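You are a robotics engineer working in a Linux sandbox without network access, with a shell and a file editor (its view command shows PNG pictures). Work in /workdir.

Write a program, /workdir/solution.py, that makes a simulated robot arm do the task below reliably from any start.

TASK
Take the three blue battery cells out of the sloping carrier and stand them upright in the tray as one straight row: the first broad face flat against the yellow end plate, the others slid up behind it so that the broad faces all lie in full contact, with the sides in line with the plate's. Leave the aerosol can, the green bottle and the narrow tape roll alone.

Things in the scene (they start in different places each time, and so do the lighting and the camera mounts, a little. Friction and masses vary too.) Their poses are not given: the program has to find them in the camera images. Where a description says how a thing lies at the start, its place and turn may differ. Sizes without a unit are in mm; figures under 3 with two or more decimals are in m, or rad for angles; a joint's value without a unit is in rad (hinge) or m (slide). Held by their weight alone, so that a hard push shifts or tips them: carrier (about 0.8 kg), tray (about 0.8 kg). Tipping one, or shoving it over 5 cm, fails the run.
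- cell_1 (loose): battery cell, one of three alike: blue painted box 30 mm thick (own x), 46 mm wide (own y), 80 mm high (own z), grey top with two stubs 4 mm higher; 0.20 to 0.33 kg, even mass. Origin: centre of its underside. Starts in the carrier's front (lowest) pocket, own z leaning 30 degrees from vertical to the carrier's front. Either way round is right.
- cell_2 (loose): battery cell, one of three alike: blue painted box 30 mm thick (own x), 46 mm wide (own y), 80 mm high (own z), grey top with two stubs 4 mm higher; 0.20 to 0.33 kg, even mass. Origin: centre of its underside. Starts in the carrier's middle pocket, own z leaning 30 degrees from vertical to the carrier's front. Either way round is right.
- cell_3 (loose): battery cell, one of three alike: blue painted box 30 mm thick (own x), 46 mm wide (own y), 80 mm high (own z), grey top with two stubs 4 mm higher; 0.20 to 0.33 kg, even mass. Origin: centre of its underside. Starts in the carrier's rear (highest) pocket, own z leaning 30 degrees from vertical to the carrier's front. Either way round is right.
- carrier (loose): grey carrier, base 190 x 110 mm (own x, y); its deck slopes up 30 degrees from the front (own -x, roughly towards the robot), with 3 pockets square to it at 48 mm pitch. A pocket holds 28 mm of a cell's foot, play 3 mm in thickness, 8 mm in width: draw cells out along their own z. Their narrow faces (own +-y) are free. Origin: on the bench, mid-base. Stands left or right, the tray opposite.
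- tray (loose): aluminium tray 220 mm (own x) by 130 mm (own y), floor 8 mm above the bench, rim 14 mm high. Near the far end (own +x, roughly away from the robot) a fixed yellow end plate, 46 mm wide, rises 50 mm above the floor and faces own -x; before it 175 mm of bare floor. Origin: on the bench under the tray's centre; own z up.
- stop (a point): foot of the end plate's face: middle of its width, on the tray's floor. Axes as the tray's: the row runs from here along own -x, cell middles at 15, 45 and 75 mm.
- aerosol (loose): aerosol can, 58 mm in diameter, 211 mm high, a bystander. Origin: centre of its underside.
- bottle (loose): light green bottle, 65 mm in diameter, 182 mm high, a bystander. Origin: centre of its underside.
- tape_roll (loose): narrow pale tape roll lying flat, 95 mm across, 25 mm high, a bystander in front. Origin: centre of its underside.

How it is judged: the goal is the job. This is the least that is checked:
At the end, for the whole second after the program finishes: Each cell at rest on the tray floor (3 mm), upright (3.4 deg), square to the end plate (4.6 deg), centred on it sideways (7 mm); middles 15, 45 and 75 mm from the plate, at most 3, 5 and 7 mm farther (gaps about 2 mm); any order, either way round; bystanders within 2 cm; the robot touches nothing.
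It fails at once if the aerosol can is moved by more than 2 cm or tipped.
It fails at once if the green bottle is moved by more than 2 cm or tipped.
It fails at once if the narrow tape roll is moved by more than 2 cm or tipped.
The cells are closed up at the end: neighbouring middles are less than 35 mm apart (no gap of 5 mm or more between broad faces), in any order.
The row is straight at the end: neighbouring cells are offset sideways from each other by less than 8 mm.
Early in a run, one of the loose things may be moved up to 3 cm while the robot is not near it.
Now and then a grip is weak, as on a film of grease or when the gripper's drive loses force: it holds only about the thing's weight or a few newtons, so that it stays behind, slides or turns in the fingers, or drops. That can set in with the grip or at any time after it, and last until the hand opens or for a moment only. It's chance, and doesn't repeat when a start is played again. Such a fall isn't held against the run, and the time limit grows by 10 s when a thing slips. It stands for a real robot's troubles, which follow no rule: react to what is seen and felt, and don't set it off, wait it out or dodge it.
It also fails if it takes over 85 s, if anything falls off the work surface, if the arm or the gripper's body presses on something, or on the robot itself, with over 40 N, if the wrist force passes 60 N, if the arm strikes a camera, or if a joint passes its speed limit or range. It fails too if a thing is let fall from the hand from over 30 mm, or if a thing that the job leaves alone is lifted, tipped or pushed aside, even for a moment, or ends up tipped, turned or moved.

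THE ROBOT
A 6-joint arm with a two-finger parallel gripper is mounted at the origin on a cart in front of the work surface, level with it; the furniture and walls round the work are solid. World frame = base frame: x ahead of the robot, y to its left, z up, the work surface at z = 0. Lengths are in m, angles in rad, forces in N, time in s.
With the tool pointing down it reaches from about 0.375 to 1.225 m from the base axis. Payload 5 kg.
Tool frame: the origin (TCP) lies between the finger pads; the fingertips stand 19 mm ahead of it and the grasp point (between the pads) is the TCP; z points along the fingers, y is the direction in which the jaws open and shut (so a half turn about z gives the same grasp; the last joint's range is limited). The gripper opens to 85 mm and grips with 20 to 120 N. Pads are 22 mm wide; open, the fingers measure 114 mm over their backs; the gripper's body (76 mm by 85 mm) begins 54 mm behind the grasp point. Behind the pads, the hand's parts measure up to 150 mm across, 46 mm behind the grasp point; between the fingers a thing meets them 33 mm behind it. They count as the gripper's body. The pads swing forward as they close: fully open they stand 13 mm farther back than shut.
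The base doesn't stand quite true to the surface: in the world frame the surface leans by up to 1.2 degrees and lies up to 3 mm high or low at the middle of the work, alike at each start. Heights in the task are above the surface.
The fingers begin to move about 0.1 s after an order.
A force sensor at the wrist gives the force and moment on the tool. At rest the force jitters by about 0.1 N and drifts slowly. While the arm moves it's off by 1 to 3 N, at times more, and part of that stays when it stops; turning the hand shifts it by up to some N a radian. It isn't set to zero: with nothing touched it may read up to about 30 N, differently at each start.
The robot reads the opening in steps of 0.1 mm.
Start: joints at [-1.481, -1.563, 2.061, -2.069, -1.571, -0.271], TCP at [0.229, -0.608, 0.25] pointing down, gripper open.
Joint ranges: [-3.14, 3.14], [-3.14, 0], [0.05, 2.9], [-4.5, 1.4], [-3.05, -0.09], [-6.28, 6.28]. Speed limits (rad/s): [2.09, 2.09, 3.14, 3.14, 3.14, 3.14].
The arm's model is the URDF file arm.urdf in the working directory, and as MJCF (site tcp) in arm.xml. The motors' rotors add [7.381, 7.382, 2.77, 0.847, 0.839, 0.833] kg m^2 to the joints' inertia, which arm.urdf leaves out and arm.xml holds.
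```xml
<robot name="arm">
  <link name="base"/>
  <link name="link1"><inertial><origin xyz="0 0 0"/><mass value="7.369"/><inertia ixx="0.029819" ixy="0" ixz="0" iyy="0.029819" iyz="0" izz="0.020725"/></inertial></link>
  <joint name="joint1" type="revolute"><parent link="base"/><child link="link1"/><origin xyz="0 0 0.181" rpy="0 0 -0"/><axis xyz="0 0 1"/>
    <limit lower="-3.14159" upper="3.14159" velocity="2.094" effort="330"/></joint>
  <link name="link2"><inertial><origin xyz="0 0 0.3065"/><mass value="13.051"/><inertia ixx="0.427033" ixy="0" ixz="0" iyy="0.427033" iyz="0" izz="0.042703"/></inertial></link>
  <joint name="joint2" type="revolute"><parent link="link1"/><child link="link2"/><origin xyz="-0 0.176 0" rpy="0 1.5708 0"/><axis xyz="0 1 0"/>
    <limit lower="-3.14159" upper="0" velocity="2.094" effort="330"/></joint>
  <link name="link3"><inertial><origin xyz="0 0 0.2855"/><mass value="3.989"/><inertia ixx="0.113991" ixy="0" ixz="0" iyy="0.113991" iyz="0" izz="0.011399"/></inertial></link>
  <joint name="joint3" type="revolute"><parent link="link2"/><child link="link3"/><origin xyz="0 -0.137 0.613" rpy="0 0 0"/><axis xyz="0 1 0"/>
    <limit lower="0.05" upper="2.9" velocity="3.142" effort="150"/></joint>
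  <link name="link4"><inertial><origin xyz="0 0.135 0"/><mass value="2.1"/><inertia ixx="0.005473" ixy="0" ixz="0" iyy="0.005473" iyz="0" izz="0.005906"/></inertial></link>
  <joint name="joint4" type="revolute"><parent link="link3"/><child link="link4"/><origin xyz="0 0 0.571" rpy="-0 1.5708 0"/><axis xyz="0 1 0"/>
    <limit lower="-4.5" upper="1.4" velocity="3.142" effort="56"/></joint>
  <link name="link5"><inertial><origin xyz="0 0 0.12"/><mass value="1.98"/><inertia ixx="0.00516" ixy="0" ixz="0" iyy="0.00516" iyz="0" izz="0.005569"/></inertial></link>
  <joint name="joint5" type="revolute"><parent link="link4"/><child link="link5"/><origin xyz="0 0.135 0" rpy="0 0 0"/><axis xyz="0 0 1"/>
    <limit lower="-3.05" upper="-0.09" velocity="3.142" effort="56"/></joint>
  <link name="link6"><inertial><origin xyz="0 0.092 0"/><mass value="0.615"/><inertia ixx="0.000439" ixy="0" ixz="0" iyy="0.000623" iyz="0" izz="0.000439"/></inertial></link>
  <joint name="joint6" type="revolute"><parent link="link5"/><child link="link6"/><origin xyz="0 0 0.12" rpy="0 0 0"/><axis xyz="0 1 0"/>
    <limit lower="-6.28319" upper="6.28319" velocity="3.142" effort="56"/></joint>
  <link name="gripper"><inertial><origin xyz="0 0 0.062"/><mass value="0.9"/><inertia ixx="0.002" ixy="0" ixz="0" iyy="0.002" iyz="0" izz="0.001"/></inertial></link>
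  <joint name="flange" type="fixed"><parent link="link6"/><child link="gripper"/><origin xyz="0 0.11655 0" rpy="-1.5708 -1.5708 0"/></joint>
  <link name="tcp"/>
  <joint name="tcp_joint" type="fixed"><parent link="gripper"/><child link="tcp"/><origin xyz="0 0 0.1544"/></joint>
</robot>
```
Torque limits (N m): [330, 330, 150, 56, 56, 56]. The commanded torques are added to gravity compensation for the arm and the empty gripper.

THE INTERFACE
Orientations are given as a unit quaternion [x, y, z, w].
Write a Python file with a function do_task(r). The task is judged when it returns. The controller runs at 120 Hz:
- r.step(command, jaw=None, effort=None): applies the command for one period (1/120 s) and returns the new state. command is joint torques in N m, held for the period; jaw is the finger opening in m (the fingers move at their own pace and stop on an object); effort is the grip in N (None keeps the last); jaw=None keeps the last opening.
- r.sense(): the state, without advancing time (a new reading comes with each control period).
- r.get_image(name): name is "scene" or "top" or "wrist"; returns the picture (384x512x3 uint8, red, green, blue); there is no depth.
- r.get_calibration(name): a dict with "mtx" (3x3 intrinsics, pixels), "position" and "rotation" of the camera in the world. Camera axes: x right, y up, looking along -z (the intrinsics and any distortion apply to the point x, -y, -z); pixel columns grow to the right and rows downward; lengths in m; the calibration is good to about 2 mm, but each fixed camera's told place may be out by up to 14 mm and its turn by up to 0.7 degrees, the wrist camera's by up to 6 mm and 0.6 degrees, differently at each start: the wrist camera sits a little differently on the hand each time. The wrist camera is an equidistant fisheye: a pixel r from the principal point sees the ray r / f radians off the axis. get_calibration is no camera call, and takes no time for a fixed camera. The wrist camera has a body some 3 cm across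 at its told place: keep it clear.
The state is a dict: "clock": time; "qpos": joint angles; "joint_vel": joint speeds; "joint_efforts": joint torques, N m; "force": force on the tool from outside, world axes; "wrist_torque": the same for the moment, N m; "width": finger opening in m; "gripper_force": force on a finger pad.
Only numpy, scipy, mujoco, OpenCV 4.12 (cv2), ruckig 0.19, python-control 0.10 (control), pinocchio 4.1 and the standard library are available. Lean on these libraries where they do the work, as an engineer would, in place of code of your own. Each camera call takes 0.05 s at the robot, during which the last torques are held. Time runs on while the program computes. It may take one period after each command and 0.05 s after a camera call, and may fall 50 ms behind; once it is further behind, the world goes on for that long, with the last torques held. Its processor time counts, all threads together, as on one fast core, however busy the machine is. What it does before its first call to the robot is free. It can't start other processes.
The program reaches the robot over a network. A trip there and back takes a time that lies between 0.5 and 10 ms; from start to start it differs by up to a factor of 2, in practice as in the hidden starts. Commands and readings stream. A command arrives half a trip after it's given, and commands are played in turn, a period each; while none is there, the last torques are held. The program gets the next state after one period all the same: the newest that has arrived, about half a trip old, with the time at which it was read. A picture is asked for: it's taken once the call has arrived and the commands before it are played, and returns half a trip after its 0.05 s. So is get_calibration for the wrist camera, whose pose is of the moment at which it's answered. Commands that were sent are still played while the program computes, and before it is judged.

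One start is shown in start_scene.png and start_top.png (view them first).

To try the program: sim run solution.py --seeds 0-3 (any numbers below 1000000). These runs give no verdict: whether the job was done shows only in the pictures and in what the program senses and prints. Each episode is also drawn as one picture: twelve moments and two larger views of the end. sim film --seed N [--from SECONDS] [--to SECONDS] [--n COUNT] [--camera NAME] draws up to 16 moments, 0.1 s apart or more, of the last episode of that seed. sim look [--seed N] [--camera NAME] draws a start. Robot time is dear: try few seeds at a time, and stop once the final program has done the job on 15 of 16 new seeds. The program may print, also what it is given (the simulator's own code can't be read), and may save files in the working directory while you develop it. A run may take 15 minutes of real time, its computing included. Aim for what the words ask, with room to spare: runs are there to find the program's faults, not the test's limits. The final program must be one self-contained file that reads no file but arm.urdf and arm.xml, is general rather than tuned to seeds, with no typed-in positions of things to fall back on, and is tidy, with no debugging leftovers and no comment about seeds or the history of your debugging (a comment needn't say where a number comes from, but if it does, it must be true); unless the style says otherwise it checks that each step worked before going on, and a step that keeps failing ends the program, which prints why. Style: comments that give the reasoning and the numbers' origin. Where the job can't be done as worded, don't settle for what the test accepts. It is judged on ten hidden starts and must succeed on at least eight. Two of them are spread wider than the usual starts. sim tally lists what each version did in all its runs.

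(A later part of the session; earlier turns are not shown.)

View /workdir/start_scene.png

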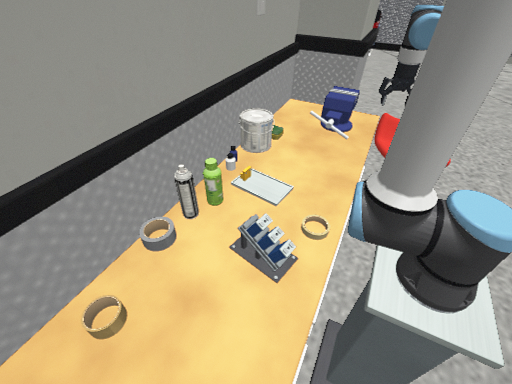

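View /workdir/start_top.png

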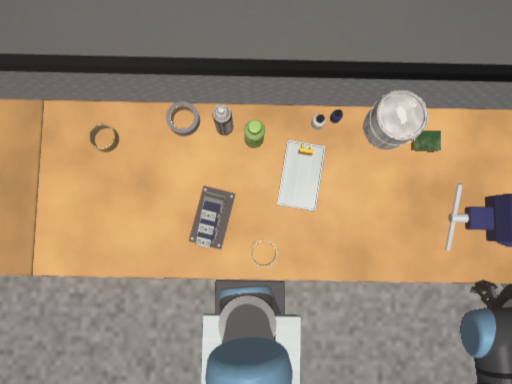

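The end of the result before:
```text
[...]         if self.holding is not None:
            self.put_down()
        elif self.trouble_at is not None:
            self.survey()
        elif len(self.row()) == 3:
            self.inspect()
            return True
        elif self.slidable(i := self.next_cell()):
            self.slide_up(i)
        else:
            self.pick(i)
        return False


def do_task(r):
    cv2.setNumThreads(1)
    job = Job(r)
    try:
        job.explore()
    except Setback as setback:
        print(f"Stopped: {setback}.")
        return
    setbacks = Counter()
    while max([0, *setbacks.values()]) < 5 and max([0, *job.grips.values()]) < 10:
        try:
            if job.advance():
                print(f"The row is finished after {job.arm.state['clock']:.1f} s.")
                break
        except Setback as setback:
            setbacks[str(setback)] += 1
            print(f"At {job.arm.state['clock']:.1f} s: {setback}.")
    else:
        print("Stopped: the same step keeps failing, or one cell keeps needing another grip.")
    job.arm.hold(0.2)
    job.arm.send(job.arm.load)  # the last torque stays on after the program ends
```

```bash
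cd /workdir && sim run solution.py --seeds 204-207 2>&1 | tail -40
cat > mont.py <<'E'
import sys,glob,cv2,numpy as np
rows=[]
for s in sys.argv[1:]:
    f=sorted(glob.glob(f'pics/film_*_{s}.png'),key=lambda p:int(p.split('_')[1]))[-1]
    im=cv2.imread(f)
    a=cv2.resize(im[675+60:675+300,200:440],(450,450),interpolation=cv2.INTER_CUBIC)
    b=im[675:1125,600:1200]
    c=np.vstack([im[0:225,0:300],im[450:675,900:1200]])
    r=np.hstack([a,b,c]); cv2.putText(r,s,(5,25),0,0.8,(0,0,255),2); rows.append(r)
cv2.imwrite('m.png',np.vstack(rows))
E
python3 mont.py 202 203 204 205; cp m.png m1.png; python3 mont.py 206 207
```

```text
seed 204: ran (45.19 s, 0.41 s of it while the program computed)
  peaks (forces smoothed over 0.04 s; joint_speed as a share of its limit): {'wrist_N': 8.75, 'joint_speed': 0.75}
  printed:
    The row is finished after 43.7 s.
seed 205: ran (42.74 s, 0.25 s of it while the program computed)
  peaks (forces smoothed over 0.04 s; joint_speed as a share of its limit): {'wrist_N': 9.19, 'joint_speed': 0.74}
  printed:
    The row is finished after 41.2 s.
seed 206: ran (42.84 s, 0.15 s of it while the program computed)
  peaks (forces smoothed over 0.04 s; joint_speed as a share of its limit): {'wrist_N': 7.11, 'joint_speed': 0.75}
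  printed:
    The row is finished after 41.3 s.
seed 207: ran (42.75 s, 0.36 s of it while the program computed)
  peaks (forces smoothed over 0.04 s; joint_speed as a share of its limit): {'wrist_N': 7.53, 'joint_speed': 0.75}
  printed:
    The row is finished after 41.2 s.
seed 204 drawn, picture: /workdir/pics/film_29_204.png
seed 205 drawn, picture: /workdir/pics/film_29_205.png
seed 206 drawn, picture: /workdir/pics/film_29_206.png
seed 207 drawn, picture: /workdir/pics/film_29_207.png
4 run
```

View /workdir/m1.png

View /workdir/m.png

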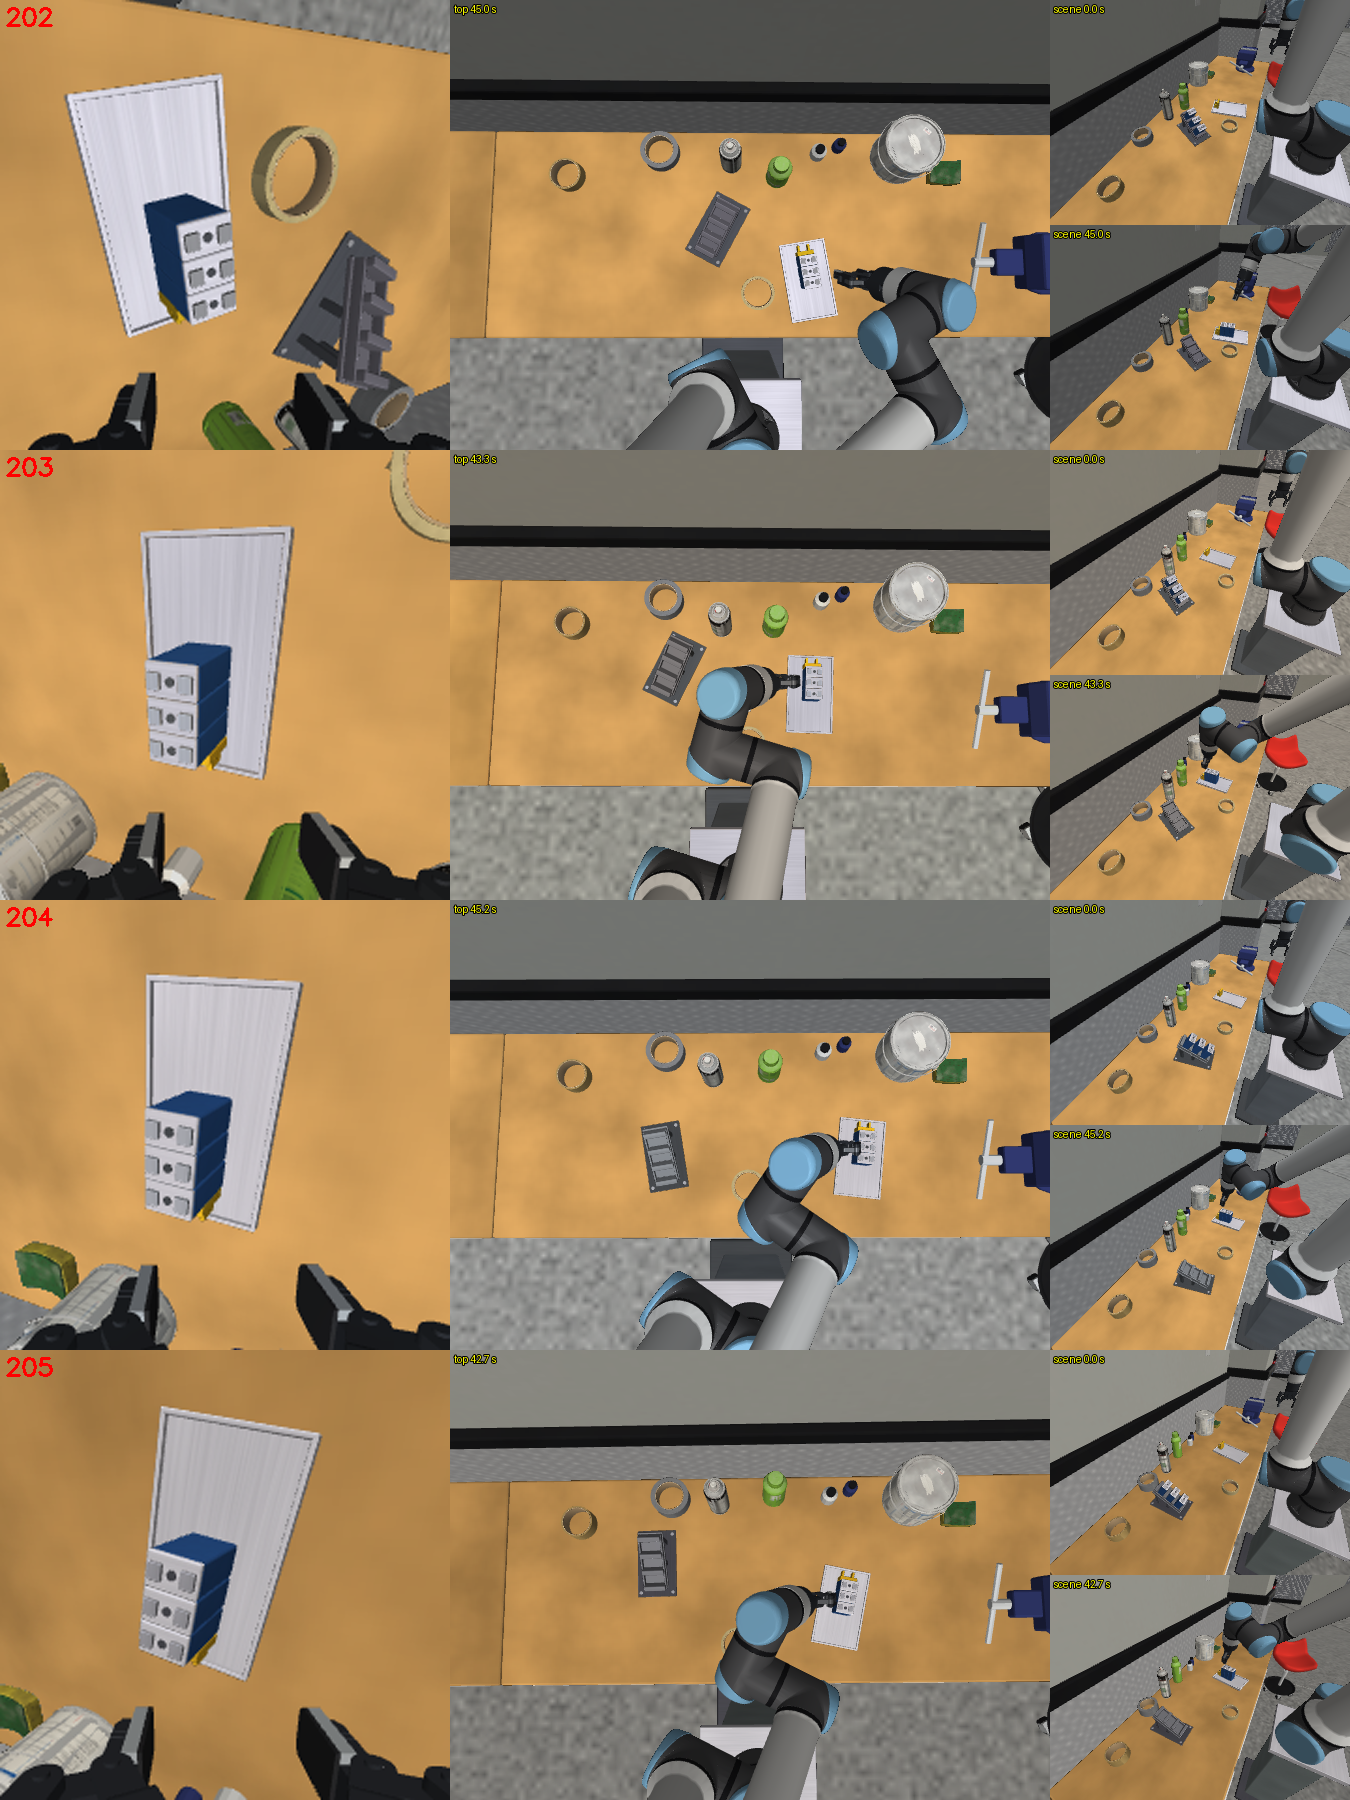

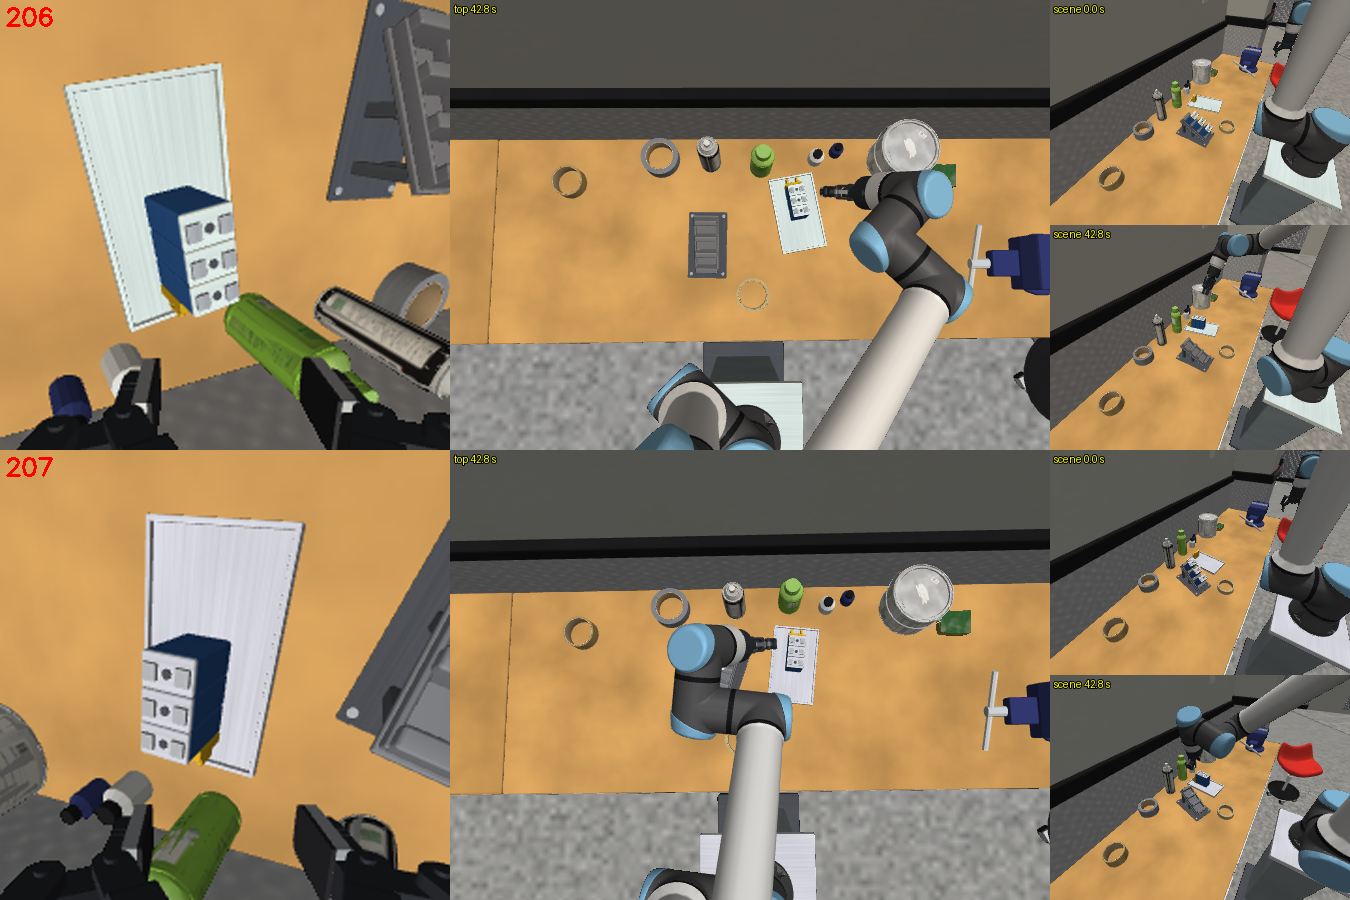

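```bash
cd /workdir && cat t3.py; echo ----; cat kin.py | head -120; ls data | head -80
```

```bash
cd /workdir && sim run solution.py --seeds 208-211 2>&1 | tail -40; python3 mont.py 208 209 210 211
```

```text
from replay import *
import solution as S
sh,L=pickle.load(open('data/p1_0.461.pkl','rb')); c=sh[0][2]; cw=sh[2][2]
cam=pose(c['position'],Rotation.from_quat(c['rotation']).as_rotvec())
_f=S.fit_outline; sh_=[0]
def f(*a): r=_f(*a); sh_[0]=r[1]; return r
S.fit_outline=f
out=[]
for s in range(100,140):
    j=Job.__new__(Job); j.idle=lambda:0
    class R:
        def sense(_): return dict(qpos=sh[2][3]['qpos'],force=np.zeros(3),width=.0854)
        def get_calibration(_,n): return cw
    j.robot=R(); j.arm=Arm(j.robot); j.arm.picture=lambda n:(cv2.imread(f'looks/w{s}.png')[...,::-1],j.arm.tool()); j.calibrate()
    told=inv(j.arm.tool())@pose(cw['position'],Rotation.from_quat(cw['rotation']).as_rotvec())
    v=View(cv2.imread(f'looks/t{s}.png')[...,::-1],c['mtx'],cam,False); m=BenchMap(v); tr=m.find(.22,.13,[LIGHT],lambda:0); ca=m.find(.19,.11,[DARK,BLUE],lambda:0)
    ob=m.obstacles([placed(tr,TRAY),placed(ca,CARRIER)+[x for P in POCKETS for x in placed(ca@P,CELL)]])
    print(s,round(sh_[0],2),fmt(inv(told)@j.mount),fmt(tr),fmt(ca),'tape',sum(x.half[2]<.02 and abs(x.pose[1,3])<.2 for x in ob),'gap',round(Ruler().gap(placed(tr,TRAY)+placed(ca,CARRIER),[x for x in ob if x.half[2]>.05],.1),3))
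    o=np.array([(60,130,180),(255,0,0),(40,40,40),(200,200,200),(0,255,0)],np.uint8)[m.colour]
    px=lambda p:np.int32(np.round((p[...,:2]-m.CORNER)/m.PITCH))[...,::-1]
    for x in ob[:-1]: cv2.circle(o,px(x.pose[:3,3]).tolist(),int(x.half[0]/m.PITCH),(0,0,255) if x.half[2]>.05 else (255,0,255))
    for T,h in ((tr,(.11,.065,0)),(ca,(.095,.055,0))): cv2.polylines(o,[px(apply(T,np.array([(1,1,0),(1,-1,0),(-1,-1,0),(-1,1,0)])*h)).copy()],True,(255,255,0))
    out.append(o[190:10:-1,350:50:-1])
cv2.imwrite('m.png',np.vstack([np.hstack(out[i:i+5]) for i in range(0,40,5)]))
----
from replay import *
import glob, solution as S
from multiprocessing import Pool
from collections import Counter
scenes=[]
for f in (53118,60626,22464,1066,70814,28610,23394,20497,10868):
    L=pickle.load(open(f'data/run_{f}.pkl','rb')); scenes.append((L['views'][2]['after'],dict(mount=L['views'][2]['mount'])))
def trial(seed,verbose=False):
    rng=np.random.default_rng(seed); st,d=scenes[seed%len(scenes)]; j=mkjob(st,d); j.grips=Counter(); j.trouble_at=None; a=j.arm; a.state.update(clock=5.,width=.085)
    ob=[s for s in j.obstacles]; sg=np.sign(j.carrier[1,3])
    while True:
        j.tray=pose((rng.uniform(.45,.65),-sg*rng.uniform(.07,.3),0),(0,0,rng.uniform(-25,25)*DEG)); j.carrier=pose((rng.uniform(.42,.6),sg*rng.uniform(.1,.32),0),(0,0,rng.uniform(-40,40)*DEG))
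        t,c=placed(j.tray,TRAY[:1]),placed(j.carrier,CARRIER[:1])
        if j.ruler.gap(t,ob+c,.03)>.015 and j.ruler.gap(c,ob,.03)>.015: break
    j.cells=[j.carrier@P for P in POCKETS]; a.q=a.solve(shift(*j.carrier[:2,3],.26)@DOWN)
    def step(*x): a.state['clock']+=DT; a.state['qpos']=a.q
    a.step=step; a.idle=lambda:None
    def jaws(w): a.jaw=w; a.state['width']=w if w>0 else j.gw; a.state['clock']+=.4
    a.move_jaws=jaws
    _c=j.close
    def close(i,g): j.gw=g.width; _c(i,g)
    j.close=close
    class V: pass
    def look(): a.state['clock']+=.35; v=V(); v.camera=a.tool()@j.mount; return v
    j.look=look; j.refit=lambda *x,**k:True; j.confirm=lambda i,v:j.cells[i]; j.check_grip=lambda v:0.; j.recheck=lambda v:None
    _r=j.run
    def run(p,s,ac,touch=None):
        if touch is not None and s<.02: p=np.linspace(p[0],p[0]+(p[-1]-p[0])*(.5 if touch[0][2]<-.9 else 7/9),4)
        _r(p,s,ac,touch)
        if j.holding is None: a.state['width']=a.jaw
        return touch is not None and s<.02
    j.run=run
    drop=rng.integers(1,4) if seed%4 else 0; n=[0]; _pd=j.put_down; info=['']
    def pd():
        n[0]+=1
        if n[0]!=drop: return _pd()
        i=j.holding; j.holding=None; j.lost.add(i); p0=a.tool()[:3,3]; p1=apply(j.tray,np.array([[-.04,0,0]]))[0]
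        for k in range(999):
            p=p0+(p1-p0)*rng.uniform(0,1.1)+rng.normal(0,.04,3); l=(inv(j.tray)@np.r_[p,1])
            kind=rng.choice(4,p=[.2,.35,.4,.05]); rest,size=[((0,0,0),HIGH),((0,np.pi/2,0),THICK),((np.pi/2,0,0),WIDE),((np.pi,0,0),.088)][kind]
            T=pose((p[0],p[1],size/2+(FLOOR if abs(l[0])<.1 and abs(l[1])<.06 else 0)),(0,0,rng.uniform(-np.pi,np.pi)))@pose(turn=rest)
            if j.ruler.gap(placed(moved(T,MM*UP),CELL),j.shapes(),.01)>0 and p[0]>.35: break
        j.cells[i]=T; info[0]=f"{['up','broad','narrow','upside'][kind]} {T[:2,3].round(2)} top {T[:2,2].round(1)} gap {j.ruler.gap(placed(moved(T,MM*UP),CELL),j.shapes(),.05):.3f}"
        j.withdraw(); j.lost.clear(); vs=[]; tg=T[:3,3]
        while len(vs)<3: vs.append(j.new_view(tg,vs))
        a.state['clock']+=1.2
    j.put_down=pd
    if verbose:
        for nm in ('pick','put_down','slide_up'):
            def w(f,nm=nm):
                def g(*x): print(nm,x,round(a.state['clock'],1),fmt(j.grasp.held@DOWN) if j.holding is not None else fmt(inv(j.tray)@j.cells[x[0]])); return f(*x)
                return g
            setattr(j,nm,w(getattr(j,nm)))
    try:
        while not j.advance():
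            if max([0,*j.grips.values()])>8: return seed,'loop',info[0],0
    except Setback as e:
        if verbose: raise
        return seed,str(e),info[0]+f' car {fmt(j.carrier)} grips {sum(j.grips.values())}',0
    return seed,'ok',info[0],a.state['clock']
if __name__=='__main__':
    if len(sys.argv)==2: print(trial(int(sys.argv[1]),True)); sys.exit()
    R=Pool(4).map(trial,range(int(sys.argv[1]),int(sys.argv[2])),4)
    print(Counter(r[1] for r in R)); print('times',np.percentile([r[3] for r in R if r[3] and not r[2]],[50,100]),np.percentile([r[3] for r in R if r[3] and r[2]],[50,90,100]))
    for r in R:
        if r[1]!='ok': print(r)
g461.pkl
g536.pkl
p1_0.461.pkl
p1_0.536.pkl
run_1066.pkl
run_10868.pkl
run_14839.pkl
run_20497.pkl
run_22464.pkl
run_23394.pkl
run_25788.pkl
run_28610.pkl
run_48572.pkl
run_53118.pkl
run_60626.pkl
run_70814.pkl
run_74696.pkl
run_76165.pkl
run_97930.pkl
s_scene.png
s_top.png
s_wrist.png
```

```text
seed 208: ran (43.01 s, 0.4 s of it while the program computed)
  peaks (forces smoothed over 0.04 s; joint_speed as a share of its limit): {'wrist_N': 8.98, 'joint_speed': 0.75}
  printed:
    The row is finished after 41.5 s.
seed 209: ran (46.48 s, 0.55 s of it while the program computed)
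  peaks (forces smoothed over 0.04 s; joint_speed as a share of its limit): {'wrist_N': 8.54, 'joint_speed': 0.7}
  printed:
    The row is finished after 45.0 s.
seed 210: ran (43.56 s, 0.25 s of it while the program computed)
  peaks (forces smoothed over 0.04 s; joint_speed as a share of its limit): {'wrist_N': 9.61, 'joint_speed': 0.73}
  printed:
    The row is finished after 42.0 s.
seed 211: ran (45.64 s, 0.2 s of it while the program computed)
  peaks (forces smoothed over 0.04 s; joint_speed as a share of its limit): {'wrist_N': 10.25, 'joint_speed': 0.74}
  printed:
    The row is finished after 44.1 s.
seed 208 drawn, picture: /workdir/pics/film_33_208.png
seed 209 drawn, picture: /workdir/pics/film_33_209.png
seed 210 drawn, picture: /workdir/pics/film_33_210.png
seed 211 drawn, picture: /workdir/pics/film_33_211.png
4 run
```

View /workdir/m.png

```bash
cd /workdir && cp m.png m2.png && OMP_NUM_THREADS=1 python3 t3.py 2>&1 | cut -c1-220
```

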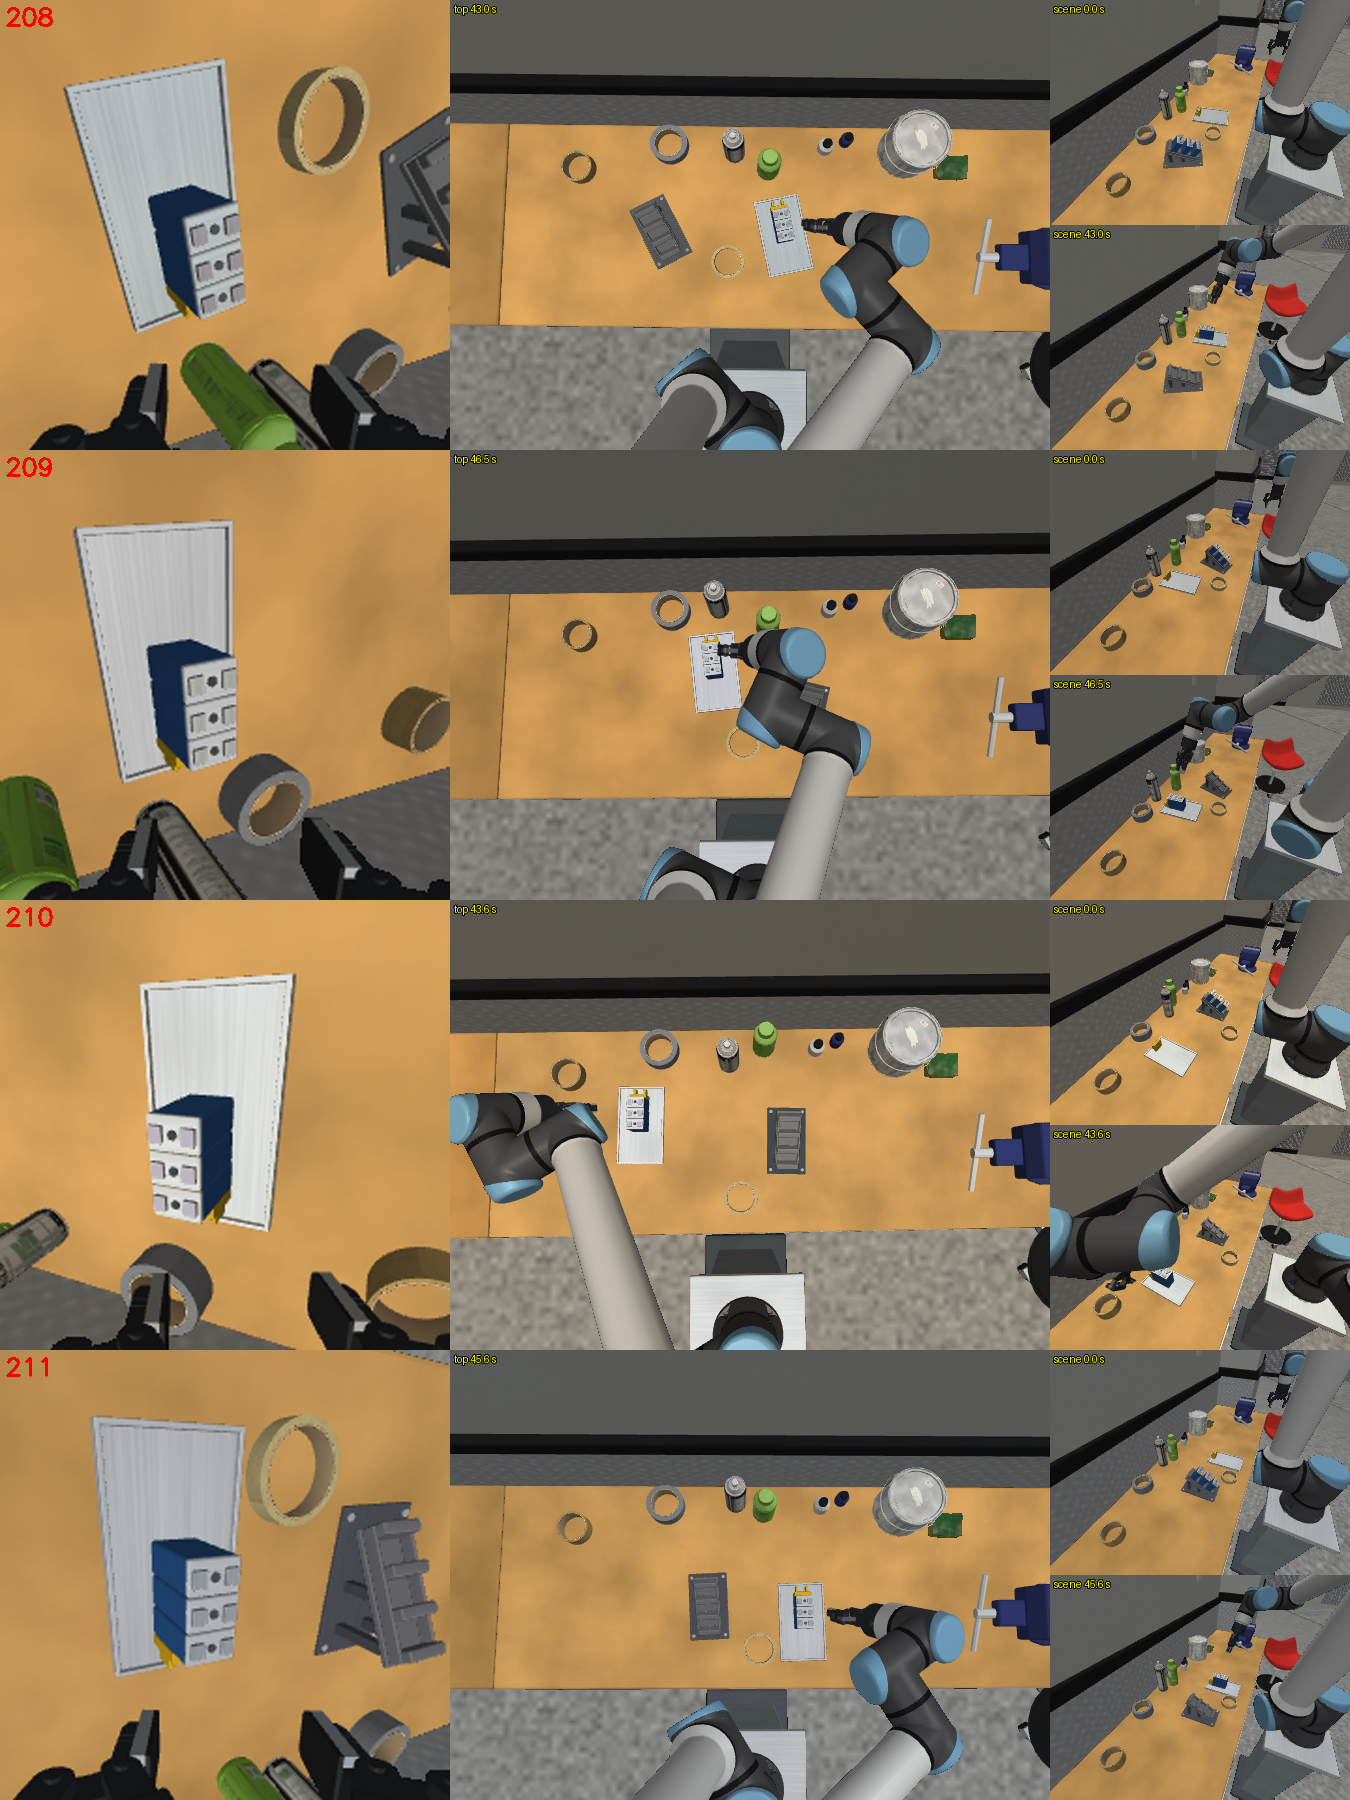

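```text
100 0.93 [0.3 5.3 0.7][0.1 0.1 0.1] [576. -68.   0.][ 0.  0. 10.] [508. 332.   0.][  0.   0. -10.] tape 1 gap 0.02
101 0.93 [-0.9  3.9 -1. ][ 0.1 -0.  -0.1] [568. 128.   0.][ 0.  0. -6.] [ 484. -140.    0.][  0.   0. -18.] tape 1 gap 0.045
102 0.89 [ 0.4 -1.9  4.3][-0.1 -0.  -0.1] [ 596. -108.    0.][0. 0. 2.] [544. 228.   0.][  0.   0. -18.] tape 1 gap 0.027
103 0.91 [-2.8  3.6  1.2][0.1 0.1 0. ] [476. 104.   0.][0. 0. 2.] [ 472. -284.    0.][  0.   0. -18.] tape 1 gap 0.054
104 0.93 [ 1.2  4.5 -0.3][0.  0.  0.1] [ 436. -128.    0.][ 0.  0. -2.] [468. 140.   0.][  0.   0. -18.] tape 1 gap 0.1
105 0.89 [-5.5  0.2 -0.7][ 0.   0.1 -0.2] [ 504. -300.    0.][0. 0. 2.] [500. 232.   0.][  0.   0. -10.] tape 1 gap 0.087
106 0.91 [-1.1  1.4 -1.3][ 0.   0.  -0.1] [492. 272.   0.][  0.   0. -10.] [ 568. -144.    0.][ 0.  0. 14.] tape 1 gap 0.03
107 0.91 [-2.1  0.8  2.6][ 0.  -0.1 -0.2] [ 524. -236.    0.][ 0.  0. 14.] [584. 108.   0.][  0.   0. -10.] tape 1 gap 0.048
108 0.91 [0.2 4.7 4.3][ 0.  -0.   0.1] [ 412. -216.    0.][ 0.  0. 10.] [488. 136.   0.][ 0.  0. -2.] tape 1 gap 0.1
109 0.89 [-5.3  0.6 -1. ][-0.   0.2  0.1] [520. 312.   0.][ 0.  0. -2.] [ 452. -184.    0.][  0.   0. -14.] tape 1 gap 0.071
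110 0.93 [-0.4  5.2 -1.5][ 0.1  0.  -0. ] [544. 256.   0.][0. 0. 2.] [448. -92.   0.][ 0.  0. 22.] tape 1 gap 0.047
111 0.93 [-1.6  3.1  0.3][ 0.  -0.  -0.2] [ 548. -196.    0.][ 0.  0. 14.] [508.  52.   0.][  0.   0. -26.] tape 1 gap 0.052
112 0.91 [-3.6  0.7 -1. ][ 0.   0.1 -0.1] [ 540. -228.    0.][ 0.  0. -6.] [436. 256.   0.][ 0.  0. -6.] tape 1 gap 0.067
113 0.89 [-0.6 -3.1 -1.7][-0.1  0.1  0.1] [520. -64.   0.][  0.   0. -14.] [540. 192.   0.][  0.   0. -10.] tape 1 gap 0.069
114 0.91 [-0.6  2.5  3.7][ 0.  -0.1 -0.1] [456. 200.   0.][ 0.  0. -2.] [ 428. -288.    0.][0. 0. 2.] tape 1 gap 0.1
115 0.89 [-0.2 -2.2  5.6][-0.1 -0.  -0.1] [608. 100.   0.][ 0.  0. -2.] [ 532. -296.    0.][0. 0. 6.] tape 1 gap 0.031
116 0.89 [ 2.8 -3.1  0. ][-0.1  0.   0.1] [ 448. -160.    0.][ 0.  0. -2.] [456. 292.   0.][ 0.  0. 18.] tape 1 gap 0.099
117 0.89 [-0.5 -1.7  4.5][-0.1  0.   0. ] [ 480. -264.    0.][ 0.  0. -6.] [504. 168.   0.][  0.   0. -18.] tape 1 gap 0.098
118 0.91 [1.6 0.4 1.8][-0.   0.   0.1] [580. 204.   0.][ 0.  0. 10.] [ 552. -212.    0.][  0.   0. -30.] tape 1 gap 0.021
119 0.93 [-1.5  7.5 -0.9][0.1 0.1 0.2] [ 512. -200.    0.][  0.   0. -14.] [532. 252.   0.][  0.   0. -18.] tape 1 gap 0.063
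120 0.91 [2.5 0.4 1.6][-0.  -0.   0.1] [ 516. -188.    0.][ 0.  0. -6.] [520. 104.   0.][  0.   0. -18.] tape 1 gap 0.1
121 0.91 [-3.8 -1.6 -2.6][-0.   0.1 -0.1] [456. -72.   0.][ 0.  0. -6.] [556. 272.   0.][0. 0. 6.] tape 1 gap 0.049
122 0.91 [-1.2  2.5  4. ][0. 0. 0.] [ 528. -268.    0.][  0.   0. -14.] [512. 172.   0.][  0.   0. -22.] tape 1 gap 0.077
123 0.93 [ 0.3  2.8 -1.7][ 0.  -0.  -0.1] [528.  52.   0.][  0.   0. -10.] [ 528. -252.    0.][  0.   0. -18.] tape 1 gap 0.078
124 0.93 [-0.8  4.2  3. ][ 0.  -0.  -0.1] [556.  88.   0.][0. 0. 2.] [ 560. -176.    0.][0. 0. 2.] tape 1 gap 0.032
125 0.91 [-2.5  1.2 -0.3][ 0.  -0.  -0.1] [ 500. -216.    0.][ 0.  0. 10.] [548. 280.   0.][  0.   0. -14.] tape 1 gap 0.1
126 0.93 [1.7 2.4 0.8][ 0.  0. -0.] [ 600. -180.    0.][ 0.  0. 14.] [584. 212.   0.][ 0.  0. -6.] tape 1 gap 0.031
127 0.93 [1.  2.4 3.4][ 0.  -0.1 -0.2] [ 552. -256.    0.][0. 0. 6.] [508. 252.   0.][ 0.  0. 22.] tape 1 gap 0.083
128 0.89 [-3.5 -2.2 -0.5][-0.   0.1 -0. ] [600. 156.   0.][ 0.  0. 10.] [ 580. -128.    0.][ 0.  0. 26.] tape 1 gap 0.026
129 0.91 [1.9 3.1 2.9][ 0. -0.  0.] [460. 180.   0.][ 0.  0. -6.] [ 440. -236.    0.][ 0.  0. 18.] tape 1 gap 0.1
130 0.91 [-5.4  3.6  1.8][ 0.   0.1 -0.1] [452. 136.   0.][0. 0. 2.] [488. -64.   0.][ 0.  0. 18.] tape 1 gap 0.1
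131 0.91 [ 1.6 -1.2  1.2][-0.1 -0.  -0.1] [ 448. -228.    0.][0. 0. 2.] [516. 248.   0.][ 0.  0. 10.] tape 1 gap 0.1
132 0.89 [-2.7  1.5 -1.7][ 0.   0.  -0.1] [496. 300.   0.][ 0.  0. 10.] [ 568. -156.    0.][ 0.  0. 18.] tape 1 gap 0.038
133 0.89 [-0.1 -1.4 -2.7][-0.1  0.1  0. ] [ 456. -280.    0.][ 0.  0. 10.] [504. 144.   0.][  0.   0. -18.] tape 1 gap 0.1
134 0.89 [ 3.6 -1.8  2. ][-0.1  0.   0.1] [564. 152.   0.][0. 0. 2.] [ 492. -264.    0.][  0.   0. -10.] tape 1 gap 0.022
135 0.91 [1.2 1.2 5.7][ 0.  -0.1 -0.1] [ 444. -292.    0.][ 0.  0. -2.] [472. 204.   0.][ 0.  0. 26.] tape 1 gap 0.1
136 0.89 [ 4.1 -0.9  2.6][-0.  -0.1 -0.1] [516. -68.   0.][  0.   0. -10.] [432. 244.   0.][  0.   0. -10.] tape 1 gap 0.066
137 0.89 [-2.2 -3.6 -0.5][-0.1  0.1 -0. ] [ 520. -104.    0.][ 0.  0. -6.] [516. 184.   0.][ 0.  0. 22.] tape 1 gap 0.086
138 0.91 [ 6.2 -0.7 -0.6][ 0.  -0.2 -0.1] [560. -68.   0.][  0.   0. -10.] [516. 192.   0.][ 0.  0. 22.] tape 1 gap 0.048
139 0.93 [ 1.4  4.7 -1.4][0.1 0.1 0.2] [ 564. -128.    0.][  0.   0. -10.] [504. 136.   0.][  0.   0. -34.] tape 1 gap 0.038
```

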